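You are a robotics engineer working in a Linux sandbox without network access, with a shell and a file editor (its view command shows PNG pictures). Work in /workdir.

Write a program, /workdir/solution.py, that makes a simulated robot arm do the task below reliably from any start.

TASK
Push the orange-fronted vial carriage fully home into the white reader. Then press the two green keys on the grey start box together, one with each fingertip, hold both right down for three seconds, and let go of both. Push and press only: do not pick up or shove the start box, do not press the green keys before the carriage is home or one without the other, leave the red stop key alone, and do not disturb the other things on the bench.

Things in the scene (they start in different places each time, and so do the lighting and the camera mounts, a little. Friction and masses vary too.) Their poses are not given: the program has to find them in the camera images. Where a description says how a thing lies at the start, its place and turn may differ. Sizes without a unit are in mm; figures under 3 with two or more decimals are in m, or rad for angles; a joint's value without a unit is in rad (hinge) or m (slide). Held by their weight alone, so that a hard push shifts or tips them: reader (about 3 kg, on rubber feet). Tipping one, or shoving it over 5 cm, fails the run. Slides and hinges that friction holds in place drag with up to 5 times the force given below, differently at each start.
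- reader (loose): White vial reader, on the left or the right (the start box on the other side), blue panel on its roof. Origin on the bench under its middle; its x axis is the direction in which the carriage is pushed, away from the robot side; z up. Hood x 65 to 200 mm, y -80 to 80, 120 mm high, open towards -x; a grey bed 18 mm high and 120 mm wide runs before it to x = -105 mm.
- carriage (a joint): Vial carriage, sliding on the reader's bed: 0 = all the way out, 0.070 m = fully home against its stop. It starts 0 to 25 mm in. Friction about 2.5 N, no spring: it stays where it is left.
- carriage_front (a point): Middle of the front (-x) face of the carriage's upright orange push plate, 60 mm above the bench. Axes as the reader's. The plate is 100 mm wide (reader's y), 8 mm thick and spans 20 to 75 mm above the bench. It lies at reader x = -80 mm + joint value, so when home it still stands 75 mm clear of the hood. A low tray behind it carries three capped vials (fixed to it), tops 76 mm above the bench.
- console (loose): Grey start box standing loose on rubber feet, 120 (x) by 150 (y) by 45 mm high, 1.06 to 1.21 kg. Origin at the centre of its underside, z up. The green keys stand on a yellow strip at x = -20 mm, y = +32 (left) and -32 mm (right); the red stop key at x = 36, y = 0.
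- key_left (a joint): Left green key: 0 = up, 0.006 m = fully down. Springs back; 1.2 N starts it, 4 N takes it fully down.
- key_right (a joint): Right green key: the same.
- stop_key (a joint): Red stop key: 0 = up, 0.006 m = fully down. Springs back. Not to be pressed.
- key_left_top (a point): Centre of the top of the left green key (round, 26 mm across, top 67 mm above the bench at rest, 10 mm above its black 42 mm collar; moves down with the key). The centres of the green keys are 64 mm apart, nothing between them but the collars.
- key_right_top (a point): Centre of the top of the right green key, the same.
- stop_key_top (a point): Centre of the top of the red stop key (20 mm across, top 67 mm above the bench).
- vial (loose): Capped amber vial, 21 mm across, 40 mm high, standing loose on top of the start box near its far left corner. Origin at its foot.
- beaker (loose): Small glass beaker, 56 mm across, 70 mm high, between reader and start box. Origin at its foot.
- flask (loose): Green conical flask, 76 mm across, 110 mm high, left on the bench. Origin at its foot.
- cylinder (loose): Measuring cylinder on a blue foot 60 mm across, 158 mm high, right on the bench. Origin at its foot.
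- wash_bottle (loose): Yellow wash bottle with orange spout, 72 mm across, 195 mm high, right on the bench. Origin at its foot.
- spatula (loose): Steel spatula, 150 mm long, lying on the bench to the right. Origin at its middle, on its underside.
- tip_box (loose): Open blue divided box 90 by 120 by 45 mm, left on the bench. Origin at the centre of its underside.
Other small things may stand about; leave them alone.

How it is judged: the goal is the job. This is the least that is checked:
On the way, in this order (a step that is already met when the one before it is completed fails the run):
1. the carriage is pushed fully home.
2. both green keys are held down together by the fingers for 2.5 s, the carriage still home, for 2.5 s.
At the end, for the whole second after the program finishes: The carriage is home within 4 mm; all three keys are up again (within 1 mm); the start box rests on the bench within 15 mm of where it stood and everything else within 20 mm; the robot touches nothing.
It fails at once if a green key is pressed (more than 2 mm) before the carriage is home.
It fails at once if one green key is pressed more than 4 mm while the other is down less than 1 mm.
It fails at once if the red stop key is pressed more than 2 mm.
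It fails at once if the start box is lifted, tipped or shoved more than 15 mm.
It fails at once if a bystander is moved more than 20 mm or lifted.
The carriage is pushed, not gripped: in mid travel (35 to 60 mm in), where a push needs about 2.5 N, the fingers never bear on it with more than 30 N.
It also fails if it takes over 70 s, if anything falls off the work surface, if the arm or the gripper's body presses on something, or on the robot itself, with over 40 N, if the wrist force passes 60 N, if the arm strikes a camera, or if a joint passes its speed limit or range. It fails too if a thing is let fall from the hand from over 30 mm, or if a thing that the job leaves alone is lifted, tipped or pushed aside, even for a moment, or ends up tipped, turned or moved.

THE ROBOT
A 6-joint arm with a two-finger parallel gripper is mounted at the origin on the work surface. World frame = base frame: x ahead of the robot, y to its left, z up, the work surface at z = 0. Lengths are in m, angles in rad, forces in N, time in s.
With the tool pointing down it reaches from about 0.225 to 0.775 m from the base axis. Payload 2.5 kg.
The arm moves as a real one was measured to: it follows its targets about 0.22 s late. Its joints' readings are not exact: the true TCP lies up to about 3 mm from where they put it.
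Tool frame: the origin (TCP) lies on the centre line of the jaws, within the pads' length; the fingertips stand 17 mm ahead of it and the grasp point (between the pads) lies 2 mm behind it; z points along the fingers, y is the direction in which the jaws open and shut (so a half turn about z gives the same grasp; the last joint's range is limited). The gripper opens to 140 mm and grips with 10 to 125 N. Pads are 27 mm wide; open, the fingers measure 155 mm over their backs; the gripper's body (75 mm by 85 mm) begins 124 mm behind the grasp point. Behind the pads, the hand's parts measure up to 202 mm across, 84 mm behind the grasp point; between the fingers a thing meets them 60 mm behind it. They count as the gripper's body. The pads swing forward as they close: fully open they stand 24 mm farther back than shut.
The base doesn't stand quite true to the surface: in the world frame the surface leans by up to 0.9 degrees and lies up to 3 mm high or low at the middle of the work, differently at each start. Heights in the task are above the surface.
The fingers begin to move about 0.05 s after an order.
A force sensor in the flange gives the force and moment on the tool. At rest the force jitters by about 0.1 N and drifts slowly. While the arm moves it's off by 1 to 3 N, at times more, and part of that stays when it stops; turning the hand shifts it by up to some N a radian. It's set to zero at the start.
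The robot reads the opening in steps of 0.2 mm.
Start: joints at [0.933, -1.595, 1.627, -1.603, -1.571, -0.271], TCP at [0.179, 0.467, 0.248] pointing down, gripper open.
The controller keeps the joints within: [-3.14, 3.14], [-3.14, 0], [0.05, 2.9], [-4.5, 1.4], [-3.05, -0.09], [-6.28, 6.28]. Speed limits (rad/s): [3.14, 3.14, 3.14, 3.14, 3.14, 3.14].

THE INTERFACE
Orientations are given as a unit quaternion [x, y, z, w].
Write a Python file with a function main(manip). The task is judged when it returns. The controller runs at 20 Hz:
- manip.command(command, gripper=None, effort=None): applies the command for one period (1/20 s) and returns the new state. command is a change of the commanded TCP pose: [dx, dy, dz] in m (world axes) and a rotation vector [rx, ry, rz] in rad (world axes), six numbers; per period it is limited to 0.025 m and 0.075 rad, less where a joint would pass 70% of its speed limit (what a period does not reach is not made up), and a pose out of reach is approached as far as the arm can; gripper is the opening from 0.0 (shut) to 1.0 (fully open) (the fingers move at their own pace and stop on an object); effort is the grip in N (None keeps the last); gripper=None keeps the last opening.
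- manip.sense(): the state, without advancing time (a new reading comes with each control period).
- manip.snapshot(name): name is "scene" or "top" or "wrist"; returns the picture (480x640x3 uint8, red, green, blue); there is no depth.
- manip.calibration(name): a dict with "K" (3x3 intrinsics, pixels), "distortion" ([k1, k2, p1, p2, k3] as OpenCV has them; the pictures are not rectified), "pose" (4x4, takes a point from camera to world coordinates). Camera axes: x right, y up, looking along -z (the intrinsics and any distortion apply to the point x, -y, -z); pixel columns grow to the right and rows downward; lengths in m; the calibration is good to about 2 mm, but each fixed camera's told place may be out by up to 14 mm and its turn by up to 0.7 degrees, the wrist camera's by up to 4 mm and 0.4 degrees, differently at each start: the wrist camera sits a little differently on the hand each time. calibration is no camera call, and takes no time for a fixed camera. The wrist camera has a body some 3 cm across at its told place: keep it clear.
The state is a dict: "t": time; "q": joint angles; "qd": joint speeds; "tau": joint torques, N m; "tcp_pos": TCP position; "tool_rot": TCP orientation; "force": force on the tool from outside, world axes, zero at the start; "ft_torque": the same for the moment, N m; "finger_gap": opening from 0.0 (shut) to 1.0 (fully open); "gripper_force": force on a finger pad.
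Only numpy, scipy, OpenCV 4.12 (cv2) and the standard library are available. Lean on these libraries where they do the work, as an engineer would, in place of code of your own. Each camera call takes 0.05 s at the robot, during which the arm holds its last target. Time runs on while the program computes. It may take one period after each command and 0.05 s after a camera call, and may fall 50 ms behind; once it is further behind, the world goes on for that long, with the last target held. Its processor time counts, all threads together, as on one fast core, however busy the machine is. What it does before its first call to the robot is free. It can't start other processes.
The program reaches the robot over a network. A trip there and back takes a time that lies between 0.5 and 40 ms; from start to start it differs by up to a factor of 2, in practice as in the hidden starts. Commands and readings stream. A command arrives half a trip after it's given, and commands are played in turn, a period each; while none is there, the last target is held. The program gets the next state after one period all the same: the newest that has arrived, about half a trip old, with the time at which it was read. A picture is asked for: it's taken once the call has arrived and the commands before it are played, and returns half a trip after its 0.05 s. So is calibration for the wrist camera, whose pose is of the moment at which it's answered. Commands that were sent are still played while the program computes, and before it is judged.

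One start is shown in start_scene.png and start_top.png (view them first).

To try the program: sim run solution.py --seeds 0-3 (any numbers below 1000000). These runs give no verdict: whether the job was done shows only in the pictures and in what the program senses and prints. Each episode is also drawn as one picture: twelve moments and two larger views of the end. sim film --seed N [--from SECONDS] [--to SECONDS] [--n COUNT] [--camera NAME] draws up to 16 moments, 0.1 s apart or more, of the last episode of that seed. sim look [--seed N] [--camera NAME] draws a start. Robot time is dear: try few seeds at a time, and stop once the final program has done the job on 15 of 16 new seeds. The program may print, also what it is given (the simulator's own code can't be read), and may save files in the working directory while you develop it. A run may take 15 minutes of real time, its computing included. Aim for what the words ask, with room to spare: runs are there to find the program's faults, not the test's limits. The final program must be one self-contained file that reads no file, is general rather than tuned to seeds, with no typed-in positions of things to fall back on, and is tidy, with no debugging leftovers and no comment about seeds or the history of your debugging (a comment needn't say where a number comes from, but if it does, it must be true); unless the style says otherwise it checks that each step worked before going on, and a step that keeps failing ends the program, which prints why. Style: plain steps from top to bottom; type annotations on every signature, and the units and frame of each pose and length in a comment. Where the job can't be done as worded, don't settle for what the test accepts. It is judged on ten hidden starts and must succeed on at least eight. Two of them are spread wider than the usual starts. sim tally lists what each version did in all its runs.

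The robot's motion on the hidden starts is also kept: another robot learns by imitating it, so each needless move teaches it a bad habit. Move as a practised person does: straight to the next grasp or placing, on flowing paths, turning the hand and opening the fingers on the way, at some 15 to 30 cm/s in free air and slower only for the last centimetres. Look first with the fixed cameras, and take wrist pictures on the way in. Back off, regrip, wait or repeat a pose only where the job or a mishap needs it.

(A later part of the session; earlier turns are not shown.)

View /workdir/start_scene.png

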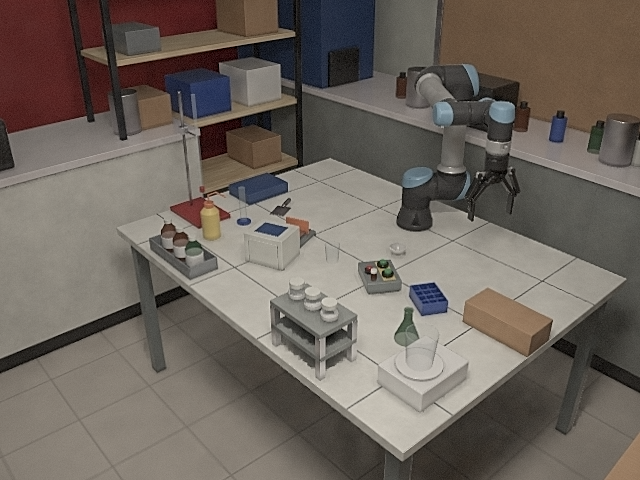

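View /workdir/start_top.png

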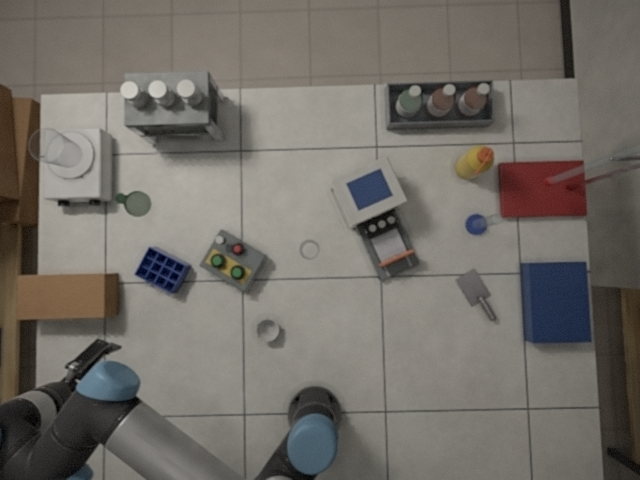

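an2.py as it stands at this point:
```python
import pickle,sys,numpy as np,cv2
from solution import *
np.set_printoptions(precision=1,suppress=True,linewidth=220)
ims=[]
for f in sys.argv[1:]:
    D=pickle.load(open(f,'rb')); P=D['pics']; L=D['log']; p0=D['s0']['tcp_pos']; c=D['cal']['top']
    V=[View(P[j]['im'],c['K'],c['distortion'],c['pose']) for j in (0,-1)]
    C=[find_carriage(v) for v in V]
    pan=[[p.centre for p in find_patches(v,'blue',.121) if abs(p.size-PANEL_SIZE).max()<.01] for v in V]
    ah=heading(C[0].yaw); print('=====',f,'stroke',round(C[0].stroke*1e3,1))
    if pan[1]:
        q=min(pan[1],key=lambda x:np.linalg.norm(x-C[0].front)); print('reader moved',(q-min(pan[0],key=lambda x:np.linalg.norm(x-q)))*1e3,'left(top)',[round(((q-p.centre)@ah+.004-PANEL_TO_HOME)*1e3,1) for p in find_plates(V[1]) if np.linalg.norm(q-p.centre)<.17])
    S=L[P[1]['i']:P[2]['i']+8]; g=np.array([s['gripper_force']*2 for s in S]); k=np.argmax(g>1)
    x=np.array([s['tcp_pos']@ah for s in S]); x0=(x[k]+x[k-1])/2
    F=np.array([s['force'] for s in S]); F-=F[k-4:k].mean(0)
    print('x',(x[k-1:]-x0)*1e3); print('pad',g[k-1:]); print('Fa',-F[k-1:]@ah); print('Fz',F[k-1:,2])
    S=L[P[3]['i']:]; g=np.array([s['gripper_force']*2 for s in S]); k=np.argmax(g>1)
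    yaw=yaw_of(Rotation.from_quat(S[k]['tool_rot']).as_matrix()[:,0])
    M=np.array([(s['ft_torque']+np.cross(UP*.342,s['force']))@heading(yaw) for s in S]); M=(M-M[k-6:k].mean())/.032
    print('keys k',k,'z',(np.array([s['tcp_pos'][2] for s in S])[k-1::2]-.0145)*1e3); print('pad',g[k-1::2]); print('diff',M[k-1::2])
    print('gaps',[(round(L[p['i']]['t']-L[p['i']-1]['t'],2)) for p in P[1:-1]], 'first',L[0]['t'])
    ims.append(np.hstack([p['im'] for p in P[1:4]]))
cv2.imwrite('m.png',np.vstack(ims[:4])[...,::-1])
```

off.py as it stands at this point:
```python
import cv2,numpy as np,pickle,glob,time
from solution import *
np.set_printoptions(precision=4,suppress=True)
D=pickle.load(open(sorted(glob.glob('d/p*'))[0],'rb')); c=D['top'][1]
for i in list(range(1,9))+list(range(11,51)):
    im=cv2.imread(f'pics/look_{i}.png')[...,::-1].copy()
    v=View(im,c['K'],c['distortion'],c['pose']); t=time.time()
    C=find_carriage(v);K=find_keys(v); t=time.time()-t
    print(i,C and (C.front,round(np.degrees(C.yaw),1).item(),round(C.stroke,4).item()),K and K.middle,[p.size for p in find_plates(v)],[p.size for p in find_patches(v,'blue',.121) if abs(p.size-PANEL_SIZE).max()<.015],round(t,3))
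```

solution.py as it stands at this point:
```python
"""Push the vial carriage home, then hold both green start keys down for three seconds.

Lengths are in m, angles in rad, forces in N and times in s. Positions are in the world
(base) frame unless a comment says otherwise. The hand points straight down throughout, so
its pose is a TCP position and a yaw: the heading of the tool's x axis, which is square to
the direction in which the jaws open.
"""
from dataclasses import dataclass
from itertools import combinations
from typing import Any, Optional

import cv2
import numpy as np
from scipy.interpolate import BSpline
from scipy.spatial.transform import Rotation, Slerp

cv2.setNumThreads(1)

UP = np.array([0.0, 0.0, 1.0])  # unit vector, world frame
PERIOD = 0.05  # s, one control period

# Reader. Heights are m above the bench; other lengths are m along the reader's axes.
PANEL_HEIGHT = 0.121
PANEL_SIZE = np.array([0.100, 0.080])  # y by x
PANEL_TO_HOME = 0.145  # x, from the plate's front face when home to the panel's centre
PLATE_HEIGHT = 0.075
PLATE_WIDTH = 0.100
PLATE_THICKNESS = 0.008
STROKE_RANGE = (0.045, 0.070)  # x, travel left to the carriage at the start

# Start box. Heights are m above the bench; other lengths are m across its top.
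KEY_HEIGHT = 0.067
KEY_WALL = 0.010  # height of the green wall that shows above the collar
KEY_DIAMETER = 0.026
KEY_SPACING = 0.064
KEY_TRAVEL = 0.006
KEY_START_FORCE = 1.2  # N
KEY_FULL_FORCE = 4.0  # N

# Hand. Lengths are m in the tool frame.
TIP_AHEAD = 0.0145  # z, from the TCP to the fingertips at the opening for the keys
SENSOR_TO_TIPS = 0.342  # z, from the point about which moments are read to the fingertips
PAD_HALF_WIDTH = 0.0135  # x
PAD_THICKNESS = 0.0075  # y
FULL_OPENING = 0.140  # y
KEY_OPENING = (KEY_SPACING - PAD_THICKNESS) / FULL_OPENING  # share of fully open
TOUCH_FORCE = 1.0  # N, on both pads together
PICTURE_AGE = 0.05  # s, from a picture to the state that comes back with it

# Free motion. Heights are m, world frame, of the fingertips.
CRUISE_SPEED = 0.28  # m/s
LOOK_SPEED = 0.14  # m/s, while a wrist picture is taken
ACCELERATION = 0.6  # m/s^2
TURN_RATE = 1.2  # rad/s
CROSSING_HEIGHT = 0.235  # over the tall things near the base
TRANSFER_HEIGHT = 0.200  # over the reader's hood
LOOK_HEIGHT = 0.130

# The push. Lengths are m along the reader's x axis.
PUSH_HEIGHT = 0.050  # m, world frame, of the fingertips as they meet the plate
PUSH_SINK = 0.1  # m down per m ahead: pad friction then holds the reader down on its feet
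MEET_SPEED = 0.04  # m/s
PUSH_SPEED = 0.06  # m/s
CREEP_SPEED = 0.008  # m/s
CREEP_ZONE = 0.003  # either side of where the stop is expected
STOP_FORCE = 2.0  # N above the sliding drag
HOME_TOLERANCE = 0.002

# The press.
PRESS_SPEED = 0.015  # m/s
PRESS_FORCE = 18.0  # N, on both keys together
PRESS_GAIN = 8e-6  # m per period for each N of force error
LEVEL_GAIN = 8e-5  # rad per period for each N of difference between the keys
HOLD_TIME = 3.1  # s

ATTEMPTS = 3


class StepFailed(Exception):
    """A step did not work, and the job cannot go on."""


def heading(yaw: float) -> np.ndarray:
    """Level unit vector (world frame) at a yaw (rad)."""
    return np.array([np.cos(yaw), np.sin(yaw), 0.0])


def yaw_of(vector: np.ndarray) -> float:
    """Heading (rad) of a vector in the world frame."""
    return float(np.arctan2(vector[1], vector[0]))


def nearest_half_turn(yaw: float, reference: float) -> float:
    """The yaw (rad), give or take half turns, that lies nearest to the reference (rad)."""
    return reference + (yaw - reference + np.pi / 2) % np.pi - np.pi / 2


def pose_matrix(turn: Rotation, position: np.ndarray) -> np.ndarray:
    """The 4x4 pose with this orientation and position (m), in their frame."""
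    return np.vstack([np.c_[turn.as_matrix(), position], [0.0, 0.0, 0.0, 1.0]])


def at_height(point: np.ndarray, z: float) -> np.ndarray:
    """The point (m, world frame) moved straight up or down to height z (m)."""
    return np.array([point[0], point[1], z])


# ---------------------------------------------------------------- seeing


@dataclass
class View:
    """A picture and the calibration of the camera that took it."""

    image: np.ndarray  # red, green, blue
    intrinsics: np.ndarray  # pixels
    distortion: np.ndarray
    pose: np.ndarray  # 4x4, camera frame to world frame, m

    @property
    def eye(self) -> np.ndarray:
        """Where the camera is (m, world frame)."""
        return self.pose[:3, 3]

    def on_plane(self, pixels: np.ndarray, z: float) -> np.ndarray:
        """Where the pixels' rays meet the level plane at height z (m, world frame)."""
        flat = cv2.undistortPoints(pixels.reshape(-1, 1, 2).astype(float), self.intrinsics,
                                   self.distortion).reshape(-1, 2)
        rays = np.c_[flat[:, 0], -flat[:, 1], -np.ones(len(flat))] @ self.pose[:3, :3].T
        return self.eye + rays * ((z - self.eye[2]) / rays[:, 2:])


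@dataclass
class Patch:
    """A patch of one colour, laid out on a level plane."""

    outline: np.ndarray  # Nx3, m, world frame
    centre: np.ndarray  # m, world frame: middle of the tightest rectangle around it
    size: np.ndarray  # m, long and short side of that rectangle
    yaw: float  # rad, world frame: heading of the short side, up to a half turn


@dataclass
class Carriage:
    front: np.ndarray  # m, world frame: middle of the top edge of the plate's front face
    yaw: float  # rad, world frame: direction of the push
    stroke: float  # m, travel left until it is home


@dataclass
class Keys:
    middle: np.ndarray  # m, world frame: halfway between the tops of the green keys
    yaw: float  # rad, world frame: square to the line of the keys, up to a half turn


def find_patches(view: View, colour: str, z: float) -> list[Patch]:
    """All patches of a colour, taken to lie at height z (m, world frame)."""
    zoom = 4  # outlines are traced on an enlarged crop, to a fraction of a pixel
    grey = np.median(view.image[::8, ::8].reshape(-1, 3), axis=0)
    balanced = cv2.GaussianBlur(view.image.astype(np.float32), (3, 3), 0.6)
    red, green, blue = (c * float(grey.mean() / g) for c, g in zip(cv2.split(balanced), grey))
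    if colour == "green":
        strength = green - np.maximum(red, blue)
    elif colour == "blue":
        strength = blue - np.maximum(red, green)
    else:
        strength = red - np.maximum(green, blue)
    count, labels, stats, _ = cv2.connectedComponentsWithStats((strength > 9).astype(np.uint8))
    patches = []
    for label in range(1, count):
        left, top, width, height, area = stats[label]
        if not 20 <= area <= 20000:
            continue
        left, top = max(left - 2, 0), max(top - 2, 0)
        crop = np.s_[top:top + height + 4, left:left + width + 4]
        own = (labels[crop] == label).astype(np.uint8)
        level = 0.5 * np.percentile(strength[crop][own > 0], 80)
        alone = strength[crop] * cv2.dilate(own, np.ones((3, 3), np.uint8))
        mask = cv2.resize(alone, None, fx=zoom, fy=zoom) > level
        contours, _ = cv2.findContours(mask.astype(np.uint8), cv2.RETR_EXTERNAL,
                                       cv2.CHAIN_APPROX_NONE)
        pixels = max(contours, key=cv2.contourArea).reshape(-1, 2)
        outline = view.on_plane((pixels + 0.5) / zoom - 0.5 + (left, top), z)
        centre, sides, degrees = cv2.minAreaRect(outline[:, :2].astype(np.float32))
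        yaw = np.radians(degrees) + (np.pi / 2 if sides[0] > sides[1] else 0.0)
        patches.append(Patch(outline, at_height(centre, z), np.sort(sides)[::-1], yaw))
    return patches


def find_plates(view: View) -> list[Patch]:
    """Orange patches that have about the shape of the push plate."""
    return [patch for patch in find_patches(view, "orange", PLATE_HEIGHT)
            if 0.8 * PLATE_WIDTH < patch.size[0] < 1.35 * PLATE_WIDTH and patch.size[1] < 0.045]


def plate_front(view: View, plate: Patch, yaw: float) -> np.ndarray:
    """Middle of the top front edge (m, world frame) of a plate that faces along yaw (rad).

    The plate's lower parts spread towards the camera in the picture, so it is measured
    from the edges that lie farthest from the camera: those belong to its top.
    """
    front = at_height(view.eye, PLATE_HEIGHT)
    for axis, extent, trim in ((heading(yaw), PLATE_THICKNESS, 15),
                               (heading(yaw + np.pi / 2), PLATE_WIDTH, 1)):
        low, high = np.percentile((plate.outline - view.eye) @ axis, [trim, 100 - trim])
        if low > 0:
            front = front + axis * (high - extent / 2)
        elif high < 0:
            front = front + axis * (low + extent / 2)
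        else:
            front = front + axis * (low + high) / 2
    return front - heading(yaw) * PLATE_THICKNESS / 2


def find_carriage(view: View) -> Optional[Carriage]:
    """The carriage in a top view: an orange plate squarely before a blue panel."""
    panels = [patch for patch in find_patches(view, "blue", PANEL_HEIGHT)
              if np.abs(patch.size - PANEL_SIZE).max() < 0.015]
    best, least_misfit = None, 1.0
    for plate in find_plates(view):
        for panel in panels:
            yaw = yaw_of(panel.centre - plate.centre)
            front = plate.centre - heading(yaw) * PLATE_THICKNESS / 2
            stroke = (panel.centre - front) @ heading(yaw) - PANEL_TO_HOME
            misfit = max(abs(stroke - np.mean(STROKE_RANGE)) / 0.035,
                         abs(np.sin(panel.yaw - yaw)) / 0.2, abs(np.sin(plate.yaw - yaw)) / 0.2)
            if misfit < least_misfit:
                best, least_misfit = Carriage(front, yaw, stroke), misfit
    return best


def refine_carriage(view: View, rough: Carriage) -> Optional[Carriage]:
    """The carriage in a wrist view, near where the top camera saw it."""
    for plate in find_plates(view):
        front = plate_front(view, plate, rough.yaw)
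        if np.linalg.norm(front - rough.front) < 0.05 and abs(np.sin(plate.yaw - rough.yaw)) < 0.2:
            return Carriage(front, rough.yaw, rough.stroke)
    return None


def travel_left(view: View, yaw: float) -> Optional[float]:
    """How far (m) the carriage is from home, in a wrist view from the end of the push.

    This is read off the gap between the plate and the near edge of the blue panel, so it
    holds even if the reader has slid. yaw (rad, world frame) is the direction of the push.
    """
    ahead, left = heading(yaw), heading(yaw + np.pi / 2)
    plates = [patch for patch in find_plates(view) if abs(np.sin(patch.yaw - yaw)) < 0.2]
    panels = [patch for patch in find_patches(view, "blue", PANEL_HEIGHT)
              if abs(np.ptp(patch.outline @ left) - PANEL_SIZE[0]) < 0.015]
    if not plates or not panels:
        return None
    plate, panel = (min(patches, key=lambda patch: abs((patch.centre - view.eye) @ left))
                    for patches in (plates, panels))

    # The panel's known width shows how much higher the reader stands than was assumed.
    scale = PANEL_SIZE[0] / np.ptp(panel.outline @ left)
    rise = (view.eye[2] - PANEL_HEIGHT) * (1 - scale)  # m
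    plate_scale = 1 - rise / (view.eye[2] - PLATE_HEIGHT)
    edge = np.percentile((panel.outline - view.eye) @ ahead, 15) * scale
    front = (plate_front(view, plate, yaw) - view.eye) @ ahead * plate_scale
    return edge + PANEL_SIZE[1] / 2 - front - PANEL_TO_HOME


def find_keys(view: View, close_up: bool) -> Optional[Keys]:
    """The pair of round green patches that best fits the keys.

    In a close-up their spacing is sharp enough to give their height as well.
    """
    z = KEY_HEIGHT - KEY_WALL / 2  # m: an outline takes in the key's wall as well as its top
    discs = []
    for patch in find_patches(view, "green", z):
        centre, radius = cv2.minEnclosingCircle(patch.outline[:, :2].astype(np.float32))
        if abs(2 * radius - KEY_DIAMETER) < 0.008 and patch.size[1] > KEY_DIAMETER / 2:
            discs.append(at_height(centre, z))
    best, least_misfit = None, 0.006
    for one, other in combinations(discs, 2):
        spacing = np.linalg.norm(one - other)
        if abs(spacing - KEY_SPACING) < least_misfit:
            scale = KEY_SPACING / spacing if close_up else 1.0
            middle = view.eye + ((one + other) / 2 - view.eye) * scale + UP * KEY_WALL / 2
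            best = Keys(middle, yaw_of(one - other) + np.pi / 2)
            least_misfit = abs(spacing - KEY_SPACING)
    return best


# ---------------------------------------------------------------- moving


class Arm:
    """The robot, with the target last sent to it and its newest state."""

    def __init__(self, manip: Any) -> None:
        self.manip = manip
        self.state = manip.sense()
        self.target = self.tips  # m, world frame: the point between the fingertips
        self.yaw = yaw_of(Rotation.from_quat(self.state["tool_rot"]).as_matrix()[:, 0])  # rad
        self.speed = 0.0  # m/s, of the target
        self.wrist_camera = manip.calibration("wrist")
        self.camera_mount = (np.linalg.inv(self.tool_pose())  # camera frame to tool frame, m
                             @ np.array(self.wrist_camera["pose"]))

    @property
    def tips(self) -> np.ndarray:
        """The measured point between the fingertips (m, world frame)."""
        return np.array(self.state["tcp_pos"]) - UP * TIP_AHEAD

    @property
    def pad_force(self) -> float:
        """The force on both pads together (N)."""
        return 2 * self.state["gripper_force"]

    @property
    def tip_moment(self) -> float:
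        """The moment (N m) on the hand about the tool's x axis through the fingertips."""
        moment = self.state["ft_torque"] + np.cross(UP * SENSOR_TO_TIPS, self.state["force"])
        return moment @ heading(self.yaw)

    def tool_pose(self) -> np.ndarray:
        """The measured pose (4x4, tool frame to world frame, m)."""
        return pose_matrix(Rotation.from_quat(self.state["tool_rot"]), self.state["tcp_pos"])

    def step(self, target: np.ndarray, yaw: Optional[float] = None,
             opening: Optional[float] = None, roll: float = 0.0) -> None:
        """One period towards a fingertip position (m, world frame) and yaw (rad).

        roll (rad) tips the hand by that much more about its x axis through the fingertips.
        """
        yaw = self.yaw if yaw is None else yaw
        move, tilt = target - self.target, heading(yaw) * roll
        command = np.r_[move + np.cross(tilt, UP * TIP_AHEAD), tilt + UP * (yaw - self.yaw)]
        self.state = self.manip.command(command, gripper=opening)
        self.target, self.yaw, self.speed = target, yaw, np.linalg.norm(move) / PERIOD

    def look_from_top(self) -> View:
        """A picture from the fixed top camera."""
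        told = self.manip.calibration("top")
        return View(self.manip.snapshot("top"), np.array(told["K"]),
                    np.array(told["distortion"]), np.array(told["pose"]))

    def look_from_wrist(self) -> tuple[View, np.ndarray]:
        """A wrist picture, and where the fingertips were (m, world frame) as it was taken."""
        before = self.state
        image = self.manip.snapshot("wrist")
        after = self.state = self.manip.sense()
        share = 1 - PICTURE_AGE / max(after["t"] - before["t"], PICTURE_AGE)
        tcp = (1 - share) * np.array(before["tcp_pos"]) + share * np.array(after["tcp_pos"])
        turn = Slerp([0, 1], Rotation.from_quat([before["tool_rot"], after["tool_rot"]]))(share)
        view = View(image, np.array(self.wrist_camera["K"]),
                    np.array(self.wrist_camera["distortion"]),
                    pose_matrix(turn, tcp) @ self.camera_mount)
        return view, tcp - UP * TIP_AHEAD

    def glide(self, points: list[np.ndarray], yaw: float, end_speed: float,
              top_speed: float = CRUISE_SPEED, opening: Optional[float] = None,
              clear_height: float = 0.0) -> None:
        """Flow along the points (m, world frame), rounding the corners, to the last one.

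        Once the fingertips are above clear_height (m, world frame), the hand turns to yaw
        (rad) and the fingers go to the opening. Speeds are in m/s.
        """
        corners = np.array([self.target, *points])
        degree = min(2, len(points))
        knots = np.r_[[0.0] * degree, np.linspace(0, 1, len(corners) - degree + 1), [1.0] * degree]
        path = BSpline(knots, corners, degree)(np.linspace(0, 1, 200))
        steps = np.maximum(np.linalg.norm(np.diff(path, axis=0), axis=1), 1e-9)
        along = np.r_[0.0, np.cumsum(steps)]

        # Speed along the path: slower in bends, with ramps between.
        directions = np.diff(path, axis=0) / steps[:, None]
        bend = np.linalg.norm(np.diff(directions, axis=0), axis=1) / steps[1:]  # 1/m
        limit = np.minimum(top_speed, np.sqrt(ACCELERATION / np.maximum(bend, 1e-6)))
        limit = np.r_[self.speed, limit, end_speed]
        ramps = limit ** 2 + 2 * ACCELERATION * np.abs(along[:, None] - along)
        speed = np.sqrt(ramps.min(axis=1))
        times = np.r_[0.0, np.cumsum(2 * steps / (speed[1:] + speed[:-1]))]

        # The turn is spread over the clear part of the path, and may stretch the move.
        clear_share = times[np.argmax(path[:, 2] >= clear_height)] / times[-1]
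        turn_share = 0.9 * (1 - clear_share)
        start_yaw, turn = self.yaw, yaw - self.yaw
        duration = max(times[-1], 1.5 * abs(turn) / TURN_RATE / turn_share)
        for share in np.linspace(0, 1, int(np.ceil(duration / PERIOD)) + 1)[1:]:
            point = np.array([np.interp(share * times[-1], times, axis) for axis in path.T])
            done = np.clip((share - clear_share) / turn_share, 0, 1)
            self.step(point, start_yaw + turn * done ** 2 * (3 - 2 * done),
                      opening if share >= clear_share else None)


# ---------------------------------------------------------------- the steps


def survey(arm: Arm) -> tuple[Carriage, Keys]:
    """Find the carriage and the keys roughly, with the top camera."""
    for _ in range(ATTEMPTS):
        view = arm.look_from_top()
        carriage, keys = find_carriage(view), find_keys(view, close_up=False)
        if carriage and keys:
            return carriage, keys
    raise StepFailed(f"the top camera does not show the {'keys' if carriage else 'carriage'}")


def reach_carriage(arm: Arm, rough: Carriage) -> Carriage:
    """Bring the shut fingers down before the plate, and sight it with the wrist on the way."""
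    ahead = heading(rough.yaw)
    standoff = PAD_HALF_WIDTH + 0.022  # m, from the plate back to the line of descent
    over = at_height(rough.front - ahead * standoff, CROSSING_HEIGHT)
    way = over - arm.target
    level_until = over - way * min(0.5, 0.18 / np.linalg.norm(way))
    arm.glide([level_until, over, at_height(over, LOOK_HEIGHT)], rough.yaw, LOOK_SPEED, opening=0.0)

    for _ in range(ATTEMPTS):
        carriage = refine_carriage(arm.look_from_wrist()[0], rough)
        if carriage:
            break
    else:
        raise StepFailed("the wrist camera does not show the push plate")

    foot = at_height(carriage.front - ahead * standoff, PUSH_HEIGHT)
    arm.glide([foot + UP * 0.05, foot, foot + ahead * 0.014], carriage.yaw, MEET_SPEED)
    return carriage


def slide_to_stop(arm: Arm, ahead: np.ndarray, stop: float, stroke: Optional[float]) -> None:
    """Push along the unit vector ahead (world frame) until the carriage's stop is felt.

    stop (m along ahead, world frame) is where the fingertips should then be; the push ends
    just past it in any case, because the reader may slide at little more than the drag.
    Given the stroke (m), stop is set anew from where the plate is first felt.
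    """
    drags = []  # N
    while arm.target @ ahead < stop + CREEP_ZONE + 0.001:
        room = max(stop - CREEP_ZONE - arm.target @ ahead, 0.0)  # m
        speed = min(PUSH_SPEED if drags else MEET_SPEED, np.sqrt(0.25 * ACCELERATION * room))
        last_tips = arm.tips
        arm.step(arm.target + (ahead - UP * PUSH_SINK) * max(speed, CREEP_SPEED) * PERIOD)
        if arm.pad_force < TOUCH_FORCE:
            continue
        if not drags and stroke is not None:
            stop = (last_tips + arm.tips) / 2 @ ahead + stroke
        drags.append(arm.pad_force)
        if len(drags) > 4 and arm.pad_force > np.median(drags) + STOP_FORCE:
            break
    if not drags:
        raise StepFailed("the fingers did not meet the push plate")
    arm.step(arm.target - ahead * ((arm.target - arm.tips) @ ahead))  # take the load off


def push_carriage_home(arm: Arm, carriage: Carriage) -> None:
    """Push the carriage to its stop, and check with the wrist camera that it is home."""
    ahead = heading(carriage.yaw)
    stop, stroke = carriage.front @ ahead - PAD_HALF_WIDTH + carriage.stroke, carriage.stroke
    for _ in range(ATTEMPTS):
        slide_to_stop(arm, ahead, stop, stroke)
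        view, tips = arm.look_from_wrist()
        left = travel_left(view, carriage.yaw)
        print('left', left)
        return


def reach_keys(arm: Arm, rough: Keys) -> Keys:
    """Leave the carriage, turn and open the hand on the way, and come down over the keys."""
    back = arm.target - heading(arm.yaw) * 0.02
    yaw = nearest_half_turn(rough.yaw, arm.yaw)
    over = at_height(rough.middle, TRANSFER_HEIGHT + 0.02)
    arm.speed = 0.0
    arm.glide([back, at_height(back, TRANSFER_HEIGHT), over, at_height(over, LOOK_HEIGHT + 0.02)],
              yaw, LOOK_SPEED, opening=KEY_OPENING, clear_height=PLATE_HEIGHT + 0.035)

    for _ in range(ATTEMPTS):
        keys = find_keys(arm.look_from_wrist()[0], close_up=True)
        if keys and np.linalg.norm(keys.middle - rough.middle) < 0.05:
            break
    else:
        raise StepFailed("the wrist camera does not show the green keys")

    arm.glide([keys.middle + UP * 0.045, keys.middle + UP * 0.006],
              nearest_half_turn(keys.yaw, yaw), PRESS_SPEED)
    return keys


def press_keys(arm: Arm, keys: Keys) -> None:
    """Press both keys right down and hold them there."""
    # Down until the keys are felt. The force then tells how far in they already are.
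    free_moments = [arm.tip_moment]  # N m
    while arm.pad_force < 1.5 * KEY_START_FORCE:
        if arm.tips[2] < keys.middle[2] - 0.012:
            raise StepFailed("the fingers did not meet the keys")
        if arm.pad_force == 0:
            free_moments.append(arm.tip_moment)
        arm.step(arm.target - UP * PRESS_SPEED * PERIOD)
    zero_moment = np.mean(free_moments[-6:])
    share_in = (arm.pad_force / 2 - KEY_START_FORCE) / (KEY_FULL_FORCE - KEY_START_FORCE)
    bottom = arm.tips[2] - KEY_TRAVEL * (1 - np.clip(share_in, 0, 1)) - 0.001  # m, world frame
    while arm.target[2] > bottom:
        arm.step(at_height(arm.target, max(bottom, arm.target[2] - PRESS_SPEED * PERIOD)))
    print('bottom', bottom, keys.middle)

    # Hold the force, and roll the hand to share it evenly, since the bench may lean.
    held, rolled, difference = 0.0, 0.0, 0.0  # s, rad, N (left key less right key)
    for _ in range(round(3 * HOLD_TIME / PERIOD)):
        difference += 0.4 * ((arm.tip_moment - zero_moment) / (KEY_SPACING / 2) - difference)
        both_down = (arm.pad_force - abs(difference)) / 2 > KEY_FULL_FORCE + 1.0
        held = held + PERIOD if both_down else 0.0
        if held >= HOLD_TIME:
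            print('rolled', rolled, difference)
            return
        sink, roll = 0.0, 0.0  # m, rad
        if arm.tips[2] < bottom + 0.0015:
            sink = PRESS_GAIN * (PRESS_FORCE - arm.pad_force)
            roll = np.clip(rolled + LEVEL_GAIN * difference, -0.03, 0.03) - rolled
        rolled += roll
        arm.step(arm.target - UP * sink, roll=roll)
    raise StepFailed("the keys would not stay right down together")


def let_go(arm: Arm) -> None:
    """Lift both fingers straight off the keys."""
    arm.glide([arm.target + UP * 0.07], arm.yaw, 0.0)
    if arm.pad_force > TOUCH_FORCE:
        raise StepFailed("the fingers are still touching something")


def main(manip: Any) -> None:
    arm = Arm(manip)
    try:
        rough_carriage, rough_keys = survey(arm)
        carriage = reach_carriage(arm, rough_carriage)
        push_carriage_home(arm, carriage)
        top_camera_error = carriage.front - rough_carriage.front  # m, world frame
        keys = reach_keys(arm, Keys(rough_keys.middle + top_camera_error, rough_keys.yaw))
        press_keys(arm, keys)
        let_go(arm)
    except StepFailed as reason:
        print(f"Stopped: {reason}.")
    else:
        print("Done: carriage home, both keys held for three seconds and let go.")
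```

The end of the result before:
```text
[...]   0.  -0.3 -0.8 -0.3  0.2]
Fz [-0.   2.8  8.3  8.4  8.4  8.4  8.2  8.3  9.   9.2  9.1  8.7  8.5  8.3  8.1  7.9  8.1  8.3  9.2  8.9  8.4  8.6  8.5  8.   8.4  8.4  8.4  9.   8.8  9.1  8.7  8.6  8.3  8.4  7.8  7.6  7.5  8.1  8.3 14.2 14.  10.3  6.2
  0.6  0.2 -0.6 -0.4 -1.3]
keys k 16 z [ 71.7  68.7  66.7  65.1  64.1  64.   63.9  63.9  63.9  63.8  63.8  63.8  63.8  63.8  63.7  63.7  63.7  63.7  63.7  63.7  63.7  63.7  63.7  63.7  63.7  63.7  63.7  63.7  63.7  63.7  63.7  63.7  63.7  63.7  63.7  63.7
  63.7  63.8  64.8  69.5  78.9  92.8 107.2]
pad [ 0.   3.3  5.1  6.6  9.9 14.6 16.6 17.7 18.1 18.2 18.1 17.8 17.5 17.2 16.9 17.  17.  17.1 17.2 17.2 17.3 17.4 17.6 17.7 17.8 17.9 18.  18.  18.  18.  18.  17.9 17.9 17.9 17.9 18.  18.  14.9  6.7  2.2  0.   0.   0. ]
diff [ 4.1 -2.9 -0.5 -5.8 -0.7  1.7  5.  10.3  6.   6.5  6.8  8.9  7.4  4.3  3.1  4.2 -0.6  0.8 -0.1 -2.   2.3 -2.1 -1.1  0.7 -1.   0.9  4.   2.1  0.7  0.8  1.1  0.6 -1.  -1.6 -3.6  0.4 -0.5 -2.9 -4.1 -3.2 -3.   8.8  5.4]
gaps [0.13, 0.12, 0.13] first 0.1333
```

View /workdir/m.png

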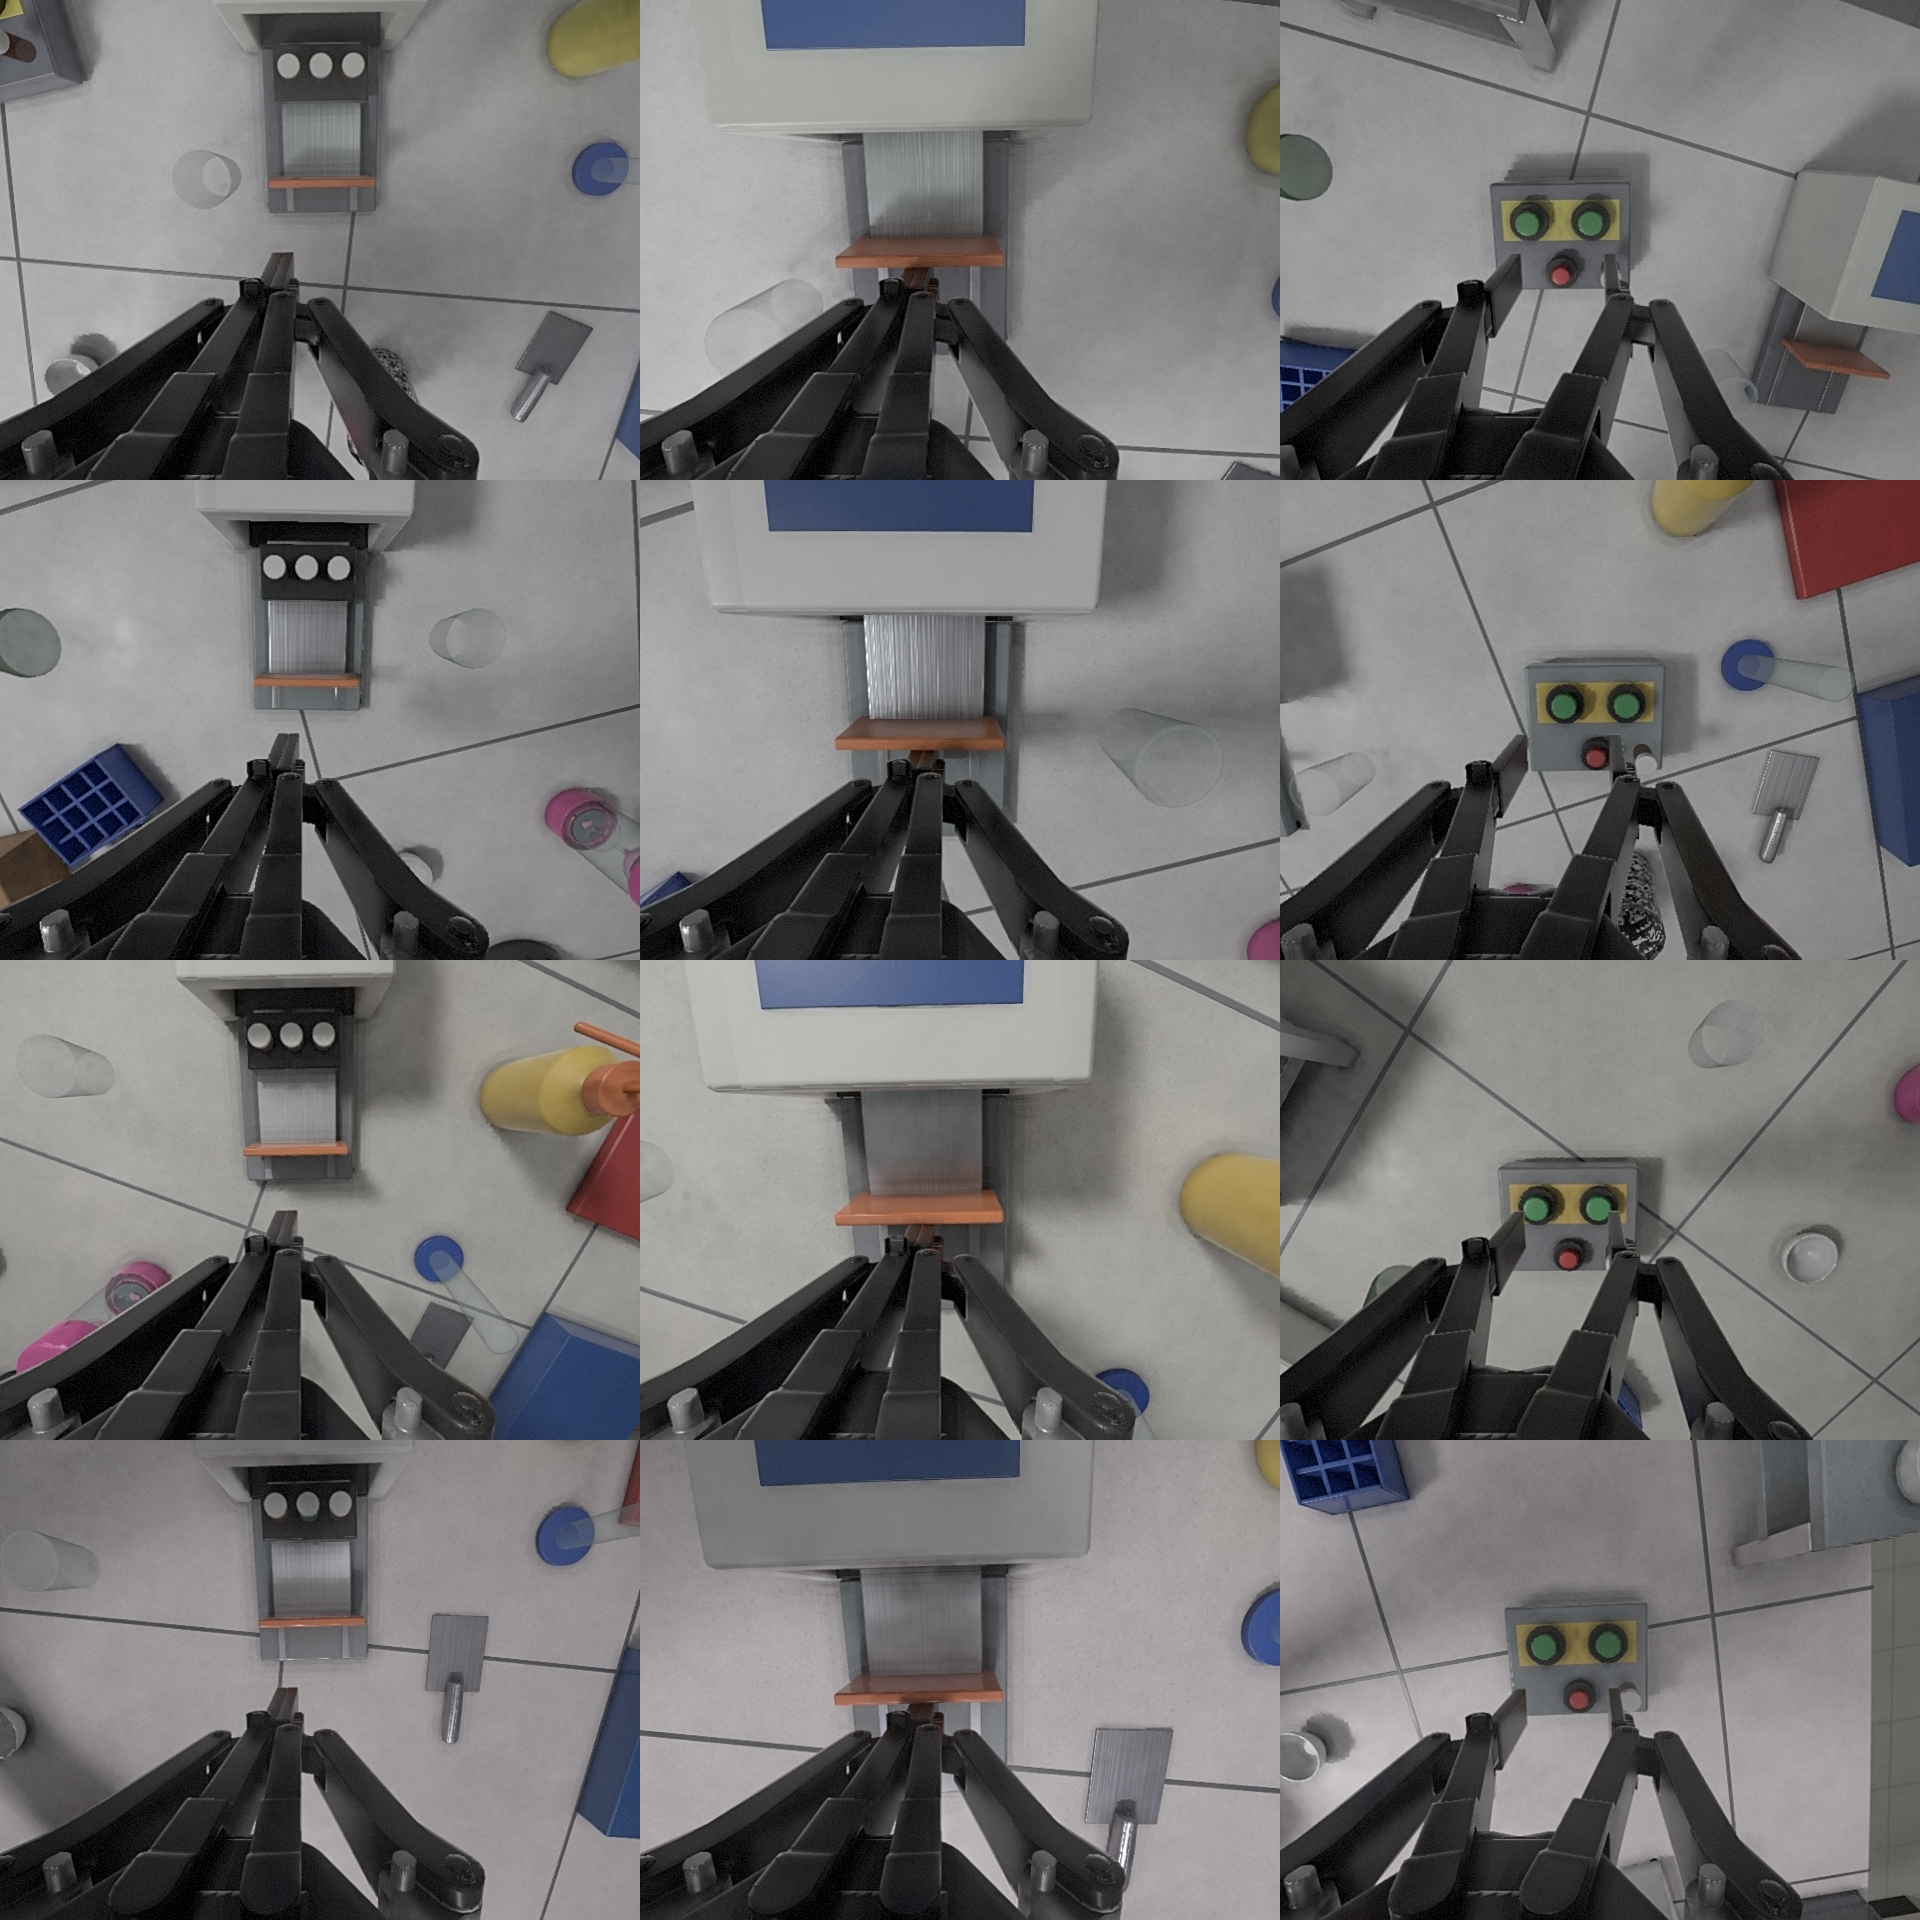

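```bash
cd /workdir; cat > kz.py <<'E'
import pickle,glob,numpy as np
from solution import *
np.set_printoptions(precision=1,suppress=True)
for f in sorted(glob.glob('d/r*'))[2:]:
    D=pickle.load(open(f,'rb')); p=D['pics'][3]; c=D['cal']['wrist']; s0=D['s0']
    mount=np.linalg.inv(pose_matrix(Rotation.from_quat(s0['tool_rot']),s0['tcp_pos']))@c['pose']
    a,b=p['a'],p['b']; sh=1-.05/(b['t']-a['t'])
    v=View(p['im'],c['K'],c['distortion'],pose_matrix(Slerp([0,1],Rotation.from_quat([a['tool_rot'],b['tool_rot']]))(sh),(1-sh)*a['tcp_pos']+sh*b['tcp_pos'])@mount)
    P=[q for q in find_patches(v,'green',.062) if abs(q.size[0]-.026)<.006]
    o=[]
    for fn in (lambda q:cv2.minEnclosingCircle(q)[0],lambda q:cv2.fitEllipse(q)[0],lambda q:q.mean(0)):
        C=[np.array(fn((q.outline[:,:2]*1e3).astype(np.float32))) for q in P]
        o.append(1e3*(v.eye[2]-(v.eye[2]-.062)*64/np.linalg.norm(C[0]-C[1]))+5)
    S=D['log'][p['i']:]; k=next(i for i,s in enumerate(S) if s['gripper_force']>2); s=S[k]
    print(f,np.array(o),'true',round((s['tcp_pos'][2]-.0145)*1e3+(s['gripper_force']-1.2)/2.8*6,1),[q.size*1e3 for q in P])
E
python3 kz.py
```

```text
d/r004_5579.pkl [69.8 67.5 67.6] true 67.1 [array([26.1, 24.7]), array([26. , 24.5])]
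d/r005_5581.pkl [62.7 65.1 65.3] true 69.7 [array([24.7, 24.4]), array([24.9, 24.3])]
d/r006_5577.pkl [61.3 62.8 62.4] true 64.8 [array([24.9, 24.3]), array([24.8, 24.8])]
d/r007_5578.pkl [65.3 66.  66.5] true 66.2 [array([24.9, 24.7]), array([25.1, 24.3])]
```

```bash
cd /workdir; python3 - <<'E'
s=open('solution.py').read()
s=s.replace('''(base) frame unless a comment says otherwise. The hand points straight down throughout, so
its pose is a TCP position and a yaw: the heading of the tool's x axis, which is square to
the direction in which the jaws open.
''','''(base) frame unless a comment says otherwise. The hand is steered by the point between its
fingertips. Its yaw is the heading of the tool's x axis, square to the way the jaws open.
''')
a=s.index('STROKE_RANGE'); 
a=s.index('# The push.'); b=s.index('# The press.')
s=s[:a]+'''# The push. Lengths are m along the reader's x axis. The reader can slide at little more
# than the carriage's drag, so the hand leans and sinks to press it down on its feet.
PUSH_LEAN = 0.17  # rad, fingertips trailing
PUSH_SINK = 0.08  # m down per m ahead
PUSH_HEIGHT = 0.050  # m, world frame, of the fingertips as they meet the plate
MEET_SPEED = 0.04  # m/s
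PUSH_SPEED = 0.07  # m/s
CREEP_SPEED = 0.008  # m/s
CREEP_ZONE = 0.002  # the creep starts this far before the stop is expected
STOP_WINDOW = 0.007  # the stop must be felt within this of where it is expected
STOP_FORCE = 2.0  # N above the sliding drag
JAM_FORCE = 25.0  # N

'''+s[b:]
s=s.replace('LEVEL_GAIN = 8e-5  # rad per period for each N of difference between the keys\n','LEVEL_GAIN = 8e-5  # rad per period for each N of difference between the keys\nROLL_LIMIT = 0.03  # rad\n')
s=s.replace('''def pose_matrix(''','''def hand_turn(yaw: float, lean: float = 0.0, roll: float = 0.0) -> Rotation:
    """Orientation (world frame) of the downward hand, leaning ahead and rolled sideways (rad)."""
    return Rotation.from_euler("ZYX", [yaw, lean, np.pi + roll])


def pose_matrix(''')
a=s.index('def travel_left'); b=s.index('def find_keys')
s=s[:a]+s[b:]
s=s.replace('''        centre, radius = cv2.minEnclosingCircle(patch.outline[:, :2].astype(np.float32))
        if abs(2 * radius - KEY_DIAMETER) < 0.008 and patch.size[1] > KEY_DIAMETER / 2:
            discs.append(at_height(centre, z))
''','''        if np.abs(patch.size - KEY_DIAMETER).max() < 0.008:
            centre_mm = cv2.fitEllipse((patch.outline[:, :2] * 1000).astype(np.float32))[0]
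            discs.append(at_height(np.array(centre_mm) / 1000, z))
''')
s=s[:s.index('class Arm:')]+'''class Arm:
    """The robot, with the target last sent to it and its newest state."""

    def __init__(self, manip: Any) -> None:
        self.manip = manip
        self.state = manip.sense()
        self.target = self.tips  # m, world frame
        self.turn = Rotation.from_quat(self.state["tool_rot"])  # of the target, world frame
        self.speed = 0.0  # m/s, of the target
        self.wrist_camera = manip.calibration("wrist")
        self.camera_mount = (  # 4x4, camera frame to tool frame, m
            np.linalg.inv(pose_matrix(self.turn, self.state["tcp_pos"]))
            @ np.array(self.wrist_camera["pose"]))

    @property
    def yaw(self) -> float:
        """The target's yaw (rad, world frame)."""
        return yaw_of(self.turn.apply([1.0, 0.0, 0.0]))

    @property
    def tips(self) -> np.ndarray:
        """The measured point between the fingertips (m, world frame)."""
        return self.state["tcp_pos"] + Rotation.from_quat(self.state["tool_rot"]).apply(TCP_TO_TIPS)

    @property
    def pad_force(self) -> float:
        """The force on both pads together (N)."""
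        return 2 * self.state["gripper_force"]

    @property
    def tip_moment(self) -> float:
        """The moment (N m) on the upright hand about its x axis through the fingertips."""
        moment = self.state["ft_torque"] + np.cross(UP * SENSOR_TO_TIPS, self.state["force"])
        return moment @ heading(self.yaw)

    def step(self, target: np.ndarray, turn: Optional[Rotation] = None,
             opening: Optional[float] = None) -> None:
        """One period towards a fingertip position (m) and an orientation, both world frame."""
        turn = self.turn if turn is None else turn
        move = target - self.target
        tcp_move = move - turn.apply(TCP_TO_TIPS) + self.turn.apply(TCP_TO_TIPS)
        command = np.r_[tcp_move, (turn * self.turn.inv()).as_rotvec()]
        self.state = self.manip.command(command, gripper=opening)
        self.target, self.turn, self.speed = target, turn, np.linalg.norm(move) / PERIOD

    def glide(self, points: list[np.ndarray], turn: Rotation, end_speed: float,
              opening: Optional[float] = None, clear_height: float = 0.0) -> None:
        """Flow along the points (m, world frame), rounding the corners, to the last one.

        Once the fingertips are above clear_height (m, world frame), the hand takes up the
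        orientation turn (world frame) and the opening. It arrives at end_speed (m/s).
        """
        corners = np.array([self.target, *points])
        degree = min(2, len(points))
        knots = np.r_[[0.0] * degree, np.linspace(0, 1, len(corners) - degree + 1), [1.0] * degree]
        path = BSpline(knots, corners, degree)(np.linspace(0, 1, 200))
        steps = np.maximum(np.linalg.norm(np.diff(path, axis=0), axis=1), 1e-9)  # m
        along = np.r_[0.0, np.cumsum(steps)]  # m

        # Speed along the path: slower in bends, with ramps between.
        directions = np.diff(path, axis=0) / steps[:, None]
        bend = np.linalg.norm(np.diff(directions, axis=0), axis=1) / steps[1:]  # 1/m
        limit = np.minimum(CRUISE_SPEED, np.sqrt(ACCELERATION / np.maximum(bend, 1e-6)))
        limit = np.r_[self.speed, limit, end_speed]
        ramps = limit ** 2 + 2 * ACCELERATION * np.abs(along[:, None] - along)
        speed = np.sqrt(ramps.min(axis=1))
        times = np.r_[0.0, np.cumsum(2 * steps / (speed[1:] + speed[:-1]))]

        # The turn is eased over the clear part of the path; a wide one stretches the move.
        clear_share = times[np.argmax(path[:, 2] >= clear_height)] / times[-1]
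        turn_share = 0.9 * (1 - clear_share)
        turning = Slerp([0, 1], Rotation.concatenate([self.turn, turn]))
        turn_time = 1.5 * (turn * self.turn.inv()).magnitude() / TURN_RATE
        duration = max(times[-1], turn_time / turn_share)
        for share in np.linspace(0, 1, int(np.ceil(duration / PERIOD)) + 1)[1:]:
            point = np.array([np.interp(share * times[-1], times, axis) for axis in path.T])
            done = np.clip((share - clear_share) / turn_share, 0, 1)
            self.step(point, turning(min(done ** 2 * (3 - 2 * done), 1.0)),
                      opening if share >= clear_share else None)

    def look_from_top(self) -> View:
        """A picture from the fixed top camera."""
        told = self.manip.calibration("top")
        return View(self.manip.snapshot("top"), np.array(told["K"]),
                    np.array(told["distortion"]), np.array(told["pose"]))

    def look_from_wrist(self) -> View:
        """A wrist picture on the move: its pose lies between the states before and after."""
        before = self.state
        image = self.manip.snapshot("wrist")
        after = self.state = self.manip.sense()
        share = 1 - PICTURE_AGE / max(after["t"] - before["t"], PICTURE_AGE)
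        tcp = (1 - share) * np.array(before["tcp_pos"]) + share * np.array(after["tcp_pos"])
        turn = Slerp([0, 1], Rotation.from_quat([before["tool_rot"], after["tool_rot"]]))(share)
        return View(image, np.array(self.wrist_camera["K"]),
                    np.array(self.wrist_camera["distortion"]),
                    pose_matrix(turn, tcp) @ self.camera_mount)


# ---------------------------------------------------------------- the steps


def survey(arm: Arm) -> tuple[Carriage, Keys]:
    """Find the carriage and the keys roughly, with the top camera."""
    for _ in range(ATTEMPTS):
        view = arm.look_from_top()
        carriage, keys = find_carriage(view), find_keys(view, close_up=False)
        if carriage and keys:
            return carriage, keys
    raise StepFailed(f"the top camera does not show the {'keys' if carriage else 'carriage'}")


def reach_carriage(arm: Arm, rough: Carriage) -> Carriage:
    """Bring the shut fingers down before the plate, sighting it with the wrist on the way."""
    ahead, turn = heading(rough.yaw), hand_turn(rough.yaw, lean=PUSH_LEAN)
    standoff = 0.042  # m, from the plate back to the line along which the fingertips descend
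    over = at_height(rough.front - ahead * standoff, CROSSING_HEIGHT)
    way = over - arm.target
    level_until = over - way * min(0.5, 0.18 / np.linalg.norm(way))
    arm.glide([level_until, over, at_height(over, PLATE_LOOK_HEIGHT)], turn, LOOK_SPEED, opening=0.0)

    for _ in range(ATTEMPTS):
        carriage = refine_carriage(arm.look_from_wrist(), rough)
        if carriage:
            break
    else:
        raise StepFailed("the wrist camera does not show the push plate")

    foot = at_height(carriage.front - ahead * standoff, PUSH_HEIGHT)
    arm.glide([foot + UP * 0.05, foot, foot + ahead * 0.016], turn, MEET_SPEED)
    return carriage


def push_carriage_home(arm: Arm, carriage: Carriage) -> None:
    """Push until the carriage's stop is felt, one stroke on from where the plate was met."""
    ahead = heading(carriage.yaw)
    # The pads' leaning sides bear on the plate's top edge, so travel is measured square to
    # them. stop (m, world frame) is where the fingertips should end, in that measure.
    square = ahead - UP * np.tan(PUSH_LEAN)
    stop = carriage.front @ square - PAD_HALF_WIDTH + carriage.stroke
    drags: list[float] = []  # N
    while True:
        room = max(stop - CREEP_ZONE - arm.target @ square, 0.0)  # m
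        speed = min(PUSH_SPEED if drags else MEET_SPEED, np.sqrt(0.25 * ACCELERATION * room))
        last_tips = arm.tips
        arm.step(arm.target + (ahead - UP * PUSH_SINK) * max(speed, CREEP_SPEED) * PERIOD)
        if arm.pad_force > TOUCH_FORCE:
            if not drags:
                stop = (last_tips + arm.tips) / 2 @ square + carriage.stroke
            drags.append(arm.pad_force)

        left = stop - arm.tips @ square  # m
        home = bool(drags) and left < STOP_WINDOW and arm.pad_force > np.median(drags) + STOP_FORCE
        if home or left < -STOP_WINDOW or arm.pad_force > JAM_FORCE:
            break

    arm.step(arm.target - ahead * ((arm.target - arm.tips) @ ahead))  # take the load off
    arm.speed = 0.0
    if not drags:
        raise StepFailed("the fingers did not meet the push plate")
    if not home:
        raise StepFailed("the carriage jammed" if left > 0 else "the carriage's stop was not felt")


def reach_keys(arm: Arm, rough: Keys) -> Keys:
    """Leave the carriage, turn and open the hand on the way, and come down over the keys."""
    back = arm.target - heading(arm.yaw) * 0.02
    yaw = nearest_half_turn(rough.yaw, arm.yaw)
    sight = rough.middle - heading(yaw) * 0.02  # from here the fingers don't hide the keys
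    arm.glide([back, at_height(back, TRANSFER_HEIGHT), at_height(sight, TRANSFER_HEIGHT),
               at_height(sight, KEY_LOOK_HEIGHT)], hand_turn(yaw), LOOK_SPEED,
              opening=KEY_OPENING, clear_height=PLATE_HEIGHT + 0.035)

    for _ in range(ATTEMPTS):
        keys = find_keys(arm.look_from_wrist(), close_up=True)
        if keys and np.linalg.norm(keys.middle - rough.middle) < 0.05:
            break
    else:
        raise StepFailed("the wrist camera does not show the green keys")

    arm.glide([keys.middle + UP * 0.05, keys.middle + UP * 0.008],
              hand_turn(nearest_half_turn(keys.yaw, yaw)), PRESS_SPEED)
    return keys


def press_keys(arm: Arm, keys: Keys) -> float:
    """Press both keys to the bottom. Returns the fingertip moment (N m) read in free air."""
    free_moments = [arm.tip_moment]
    while arm.pad_force < 1.5 * KEY_START_FORCE:
        if arm.target[2] < keys.middle[2] - 0.018:
            raise StepFailed("the fingers did not meet the keys")
        if arm.pad_force < TOUCH_FORCE:
            free_moments.append(arm.tip_moment)
        arm.step(arm.target - UP * PRESS_SPEED * PERIOD)

    # The arm is stiff and follows late, so the bottom is worked out ahead from the springs.
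    share_in = (arm.pad_force / 2 - KEY_START_FORCE) / (KEY_FULL_FORCE - KEY_START_FORCE)
    bottom = arm.tips[2] - KEY_TRAVEL * (1 - np.clip(share_in, 0, 1)) - ARM_GIVE  # m, world frame
    while arm.target[2] != bottom:
        arm.step(at_height(arm.target, max(bottom, arm.target[2] - PRESS_SPEED * PERIOD)))
    return float(np.mean(free_moments[-6:]))


def hold_keys(arm: Arm, free_moment: float) -> None:
    """Hold both keys right down, rolling the hand to share the force: the bench may lean.

    free_moment (N m) is the fingertip moment in free air. The clock runs only while each
    key bears more than its spring can.
    """
    yaw, bottom = arm.yaw, arm.target[2]  # rad and m, world frame
    held, roll, difference = 0.0, 0.0, 0.0  # s, rad, N (left key less right key)
    for _ in range(round(ATTEMPTS * HOLD_TIME / PERIOD)):
        difference += 0.4 * ((arm.tip_moment - free_moment) / (KEY_SPACING / 2) - difference)
        both_down = (arm.pad_force - abs(difference)) / 2 > KEY_FULL_FORCE + 0.5
        held = held + PERIOD if both_down else 0.0
        if held >= HOLD_TIME:
            return
        sink = 0.0  # m
        if arm.tips[2] < bottom + 2 * ARM_GIVE:
            sink = PRESS_GAIN * (PRESS_FORCE - arm.pad_force)
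            roll = np.clip(roll + LEVEL_GAIN * difference, -ROLL_LIMIT, ROLL_LIMIT)
        arm.step(arm.target - UP * sink, hand_turn(yaw, roll=roll))
    raise StepFailed("the keys would not stay right down together")


def let_go(arm: Arm) -> None:
    """Lift both fingers straight off the keys."""
    arm.glide([arm.target + UP * 0.07], arm.turn, 0.0)
    if arm.pad_force > TOUCH_FORCE:
        raise StepFailed("the fingers are still touching something")


def main(manip: Any) -> None:
    arm = Arm(manip)
    try:
        rough_carriage, rough_keys = survey(arm)
        carriage = reach_carriage(arm, rough_carriage)
        push_carriage_home(arm, carriage)
        top_camera_error = carriage.front - rough_carriage.front  # m, world frame
        keys = reach_keys(arm, Keys(rough_keys.middle + top_camera_error, rough_keys.yaw))
        try:
            free_moment = press_keys(arm, keys)
            hold_keys(arm, free_moment)
        finally:
            let_go(arm)
    except StepFailed as reason:
        print(f"Stopped: {reason}.")
    else:
        print("Done: carriage home, both keys held for three seconds and let go.")
'''
s=s.replace("TIP_AHEAD = 0.0145  # z, from the TCP to the fingertips at the opening for the keys","TCP_TO_TIPS = np.array([0.0, 0.0, 0.0145])  # at the opening for the keys")
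s=s.replace("TRANSFER_HEIGHT = 0.200","TRANSFER_HEIGHT = 0.210").replace("LOOK_HEIGHT = 0.130\n","PLATE_LOOK_HEIGHT = 0.130\nKEY_LOOK_HEIGHT = 0.145\n")
s=s.replace("PRESS_GAIN =","ARM_GIVE = 0.001  # m, by which arm and fingers yield under about that force\nPRESS_GAIN =")
s=s.replace("HOLD_TIME = 3.1","HOLD_TIME = 3.05")
open('solution.py','w').write(s)
a=open('an2.py').read()
a=a.replace("P[2]['i']+8]","P[2]['i']-35]").replace("P[3]['i']","P[2]['i']").replace("P[1:4]","P[1:4]")
open('an2.py','w').write(a)
E
sed -i 's/find_keys(v)/find_keys(v,False)/' off.py; python3 off.py | grep -c None; cat solution.py wrap.txt > dev.py; sim run dev.py --seeds 0,1,5,9 || true
```

```text
0
seed 0: ran (15.07 s)
  peaks (forces smoothed over 0.04 s; joint_speed as a share of its limit): {'wrist_N': 23.53, 'joint_speed': 0.22}
  printed:
    Done: carriage home, both keys held for three seconds and let go.
    d/r008_9190.pkl
seed 1: ran (15.9 s)
  peaks (forces smoothed over 0.04 s; joint_speed as a share of its limit): {'wrist_N': 24.35, 'joint_speed': 0.24}
  printed:
    Done: carriage home, both keys held for three seconds and let go.
    d/r009_9193.pkl
seed 5: ran (17.6 s)
  peaks (forces smoothed over 0.04 s; joint_speed as a share of its limit): {'wrist_N': 26.44, 'joint_speed': 0.35}
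  printed:
    Done: carriage home, both keys held for three seconds and let go.
    d/r010_9196.pkl
seed 9: ran (16.27 s)
  peaks (forces smoothed over 0.04 s; joint_speed as a share of its limit): {'wrist_N': 20.01, 'joint_speed': 0.26}
  printed:
    Done: carriage home, both keys held for three seconds and let go.
    d/r011_9197.pkl
seed 0 drawn, picture: /workdir/pics/film_12_0.png
seed 1 drawn, picture: /workdir/pics/film_12_1.png
seed 5 drawn, picture: /workdir/pics/film_12_5.png
seed 9 drawn, picture: /workdir/pics/film_12_9.png
4 run
```

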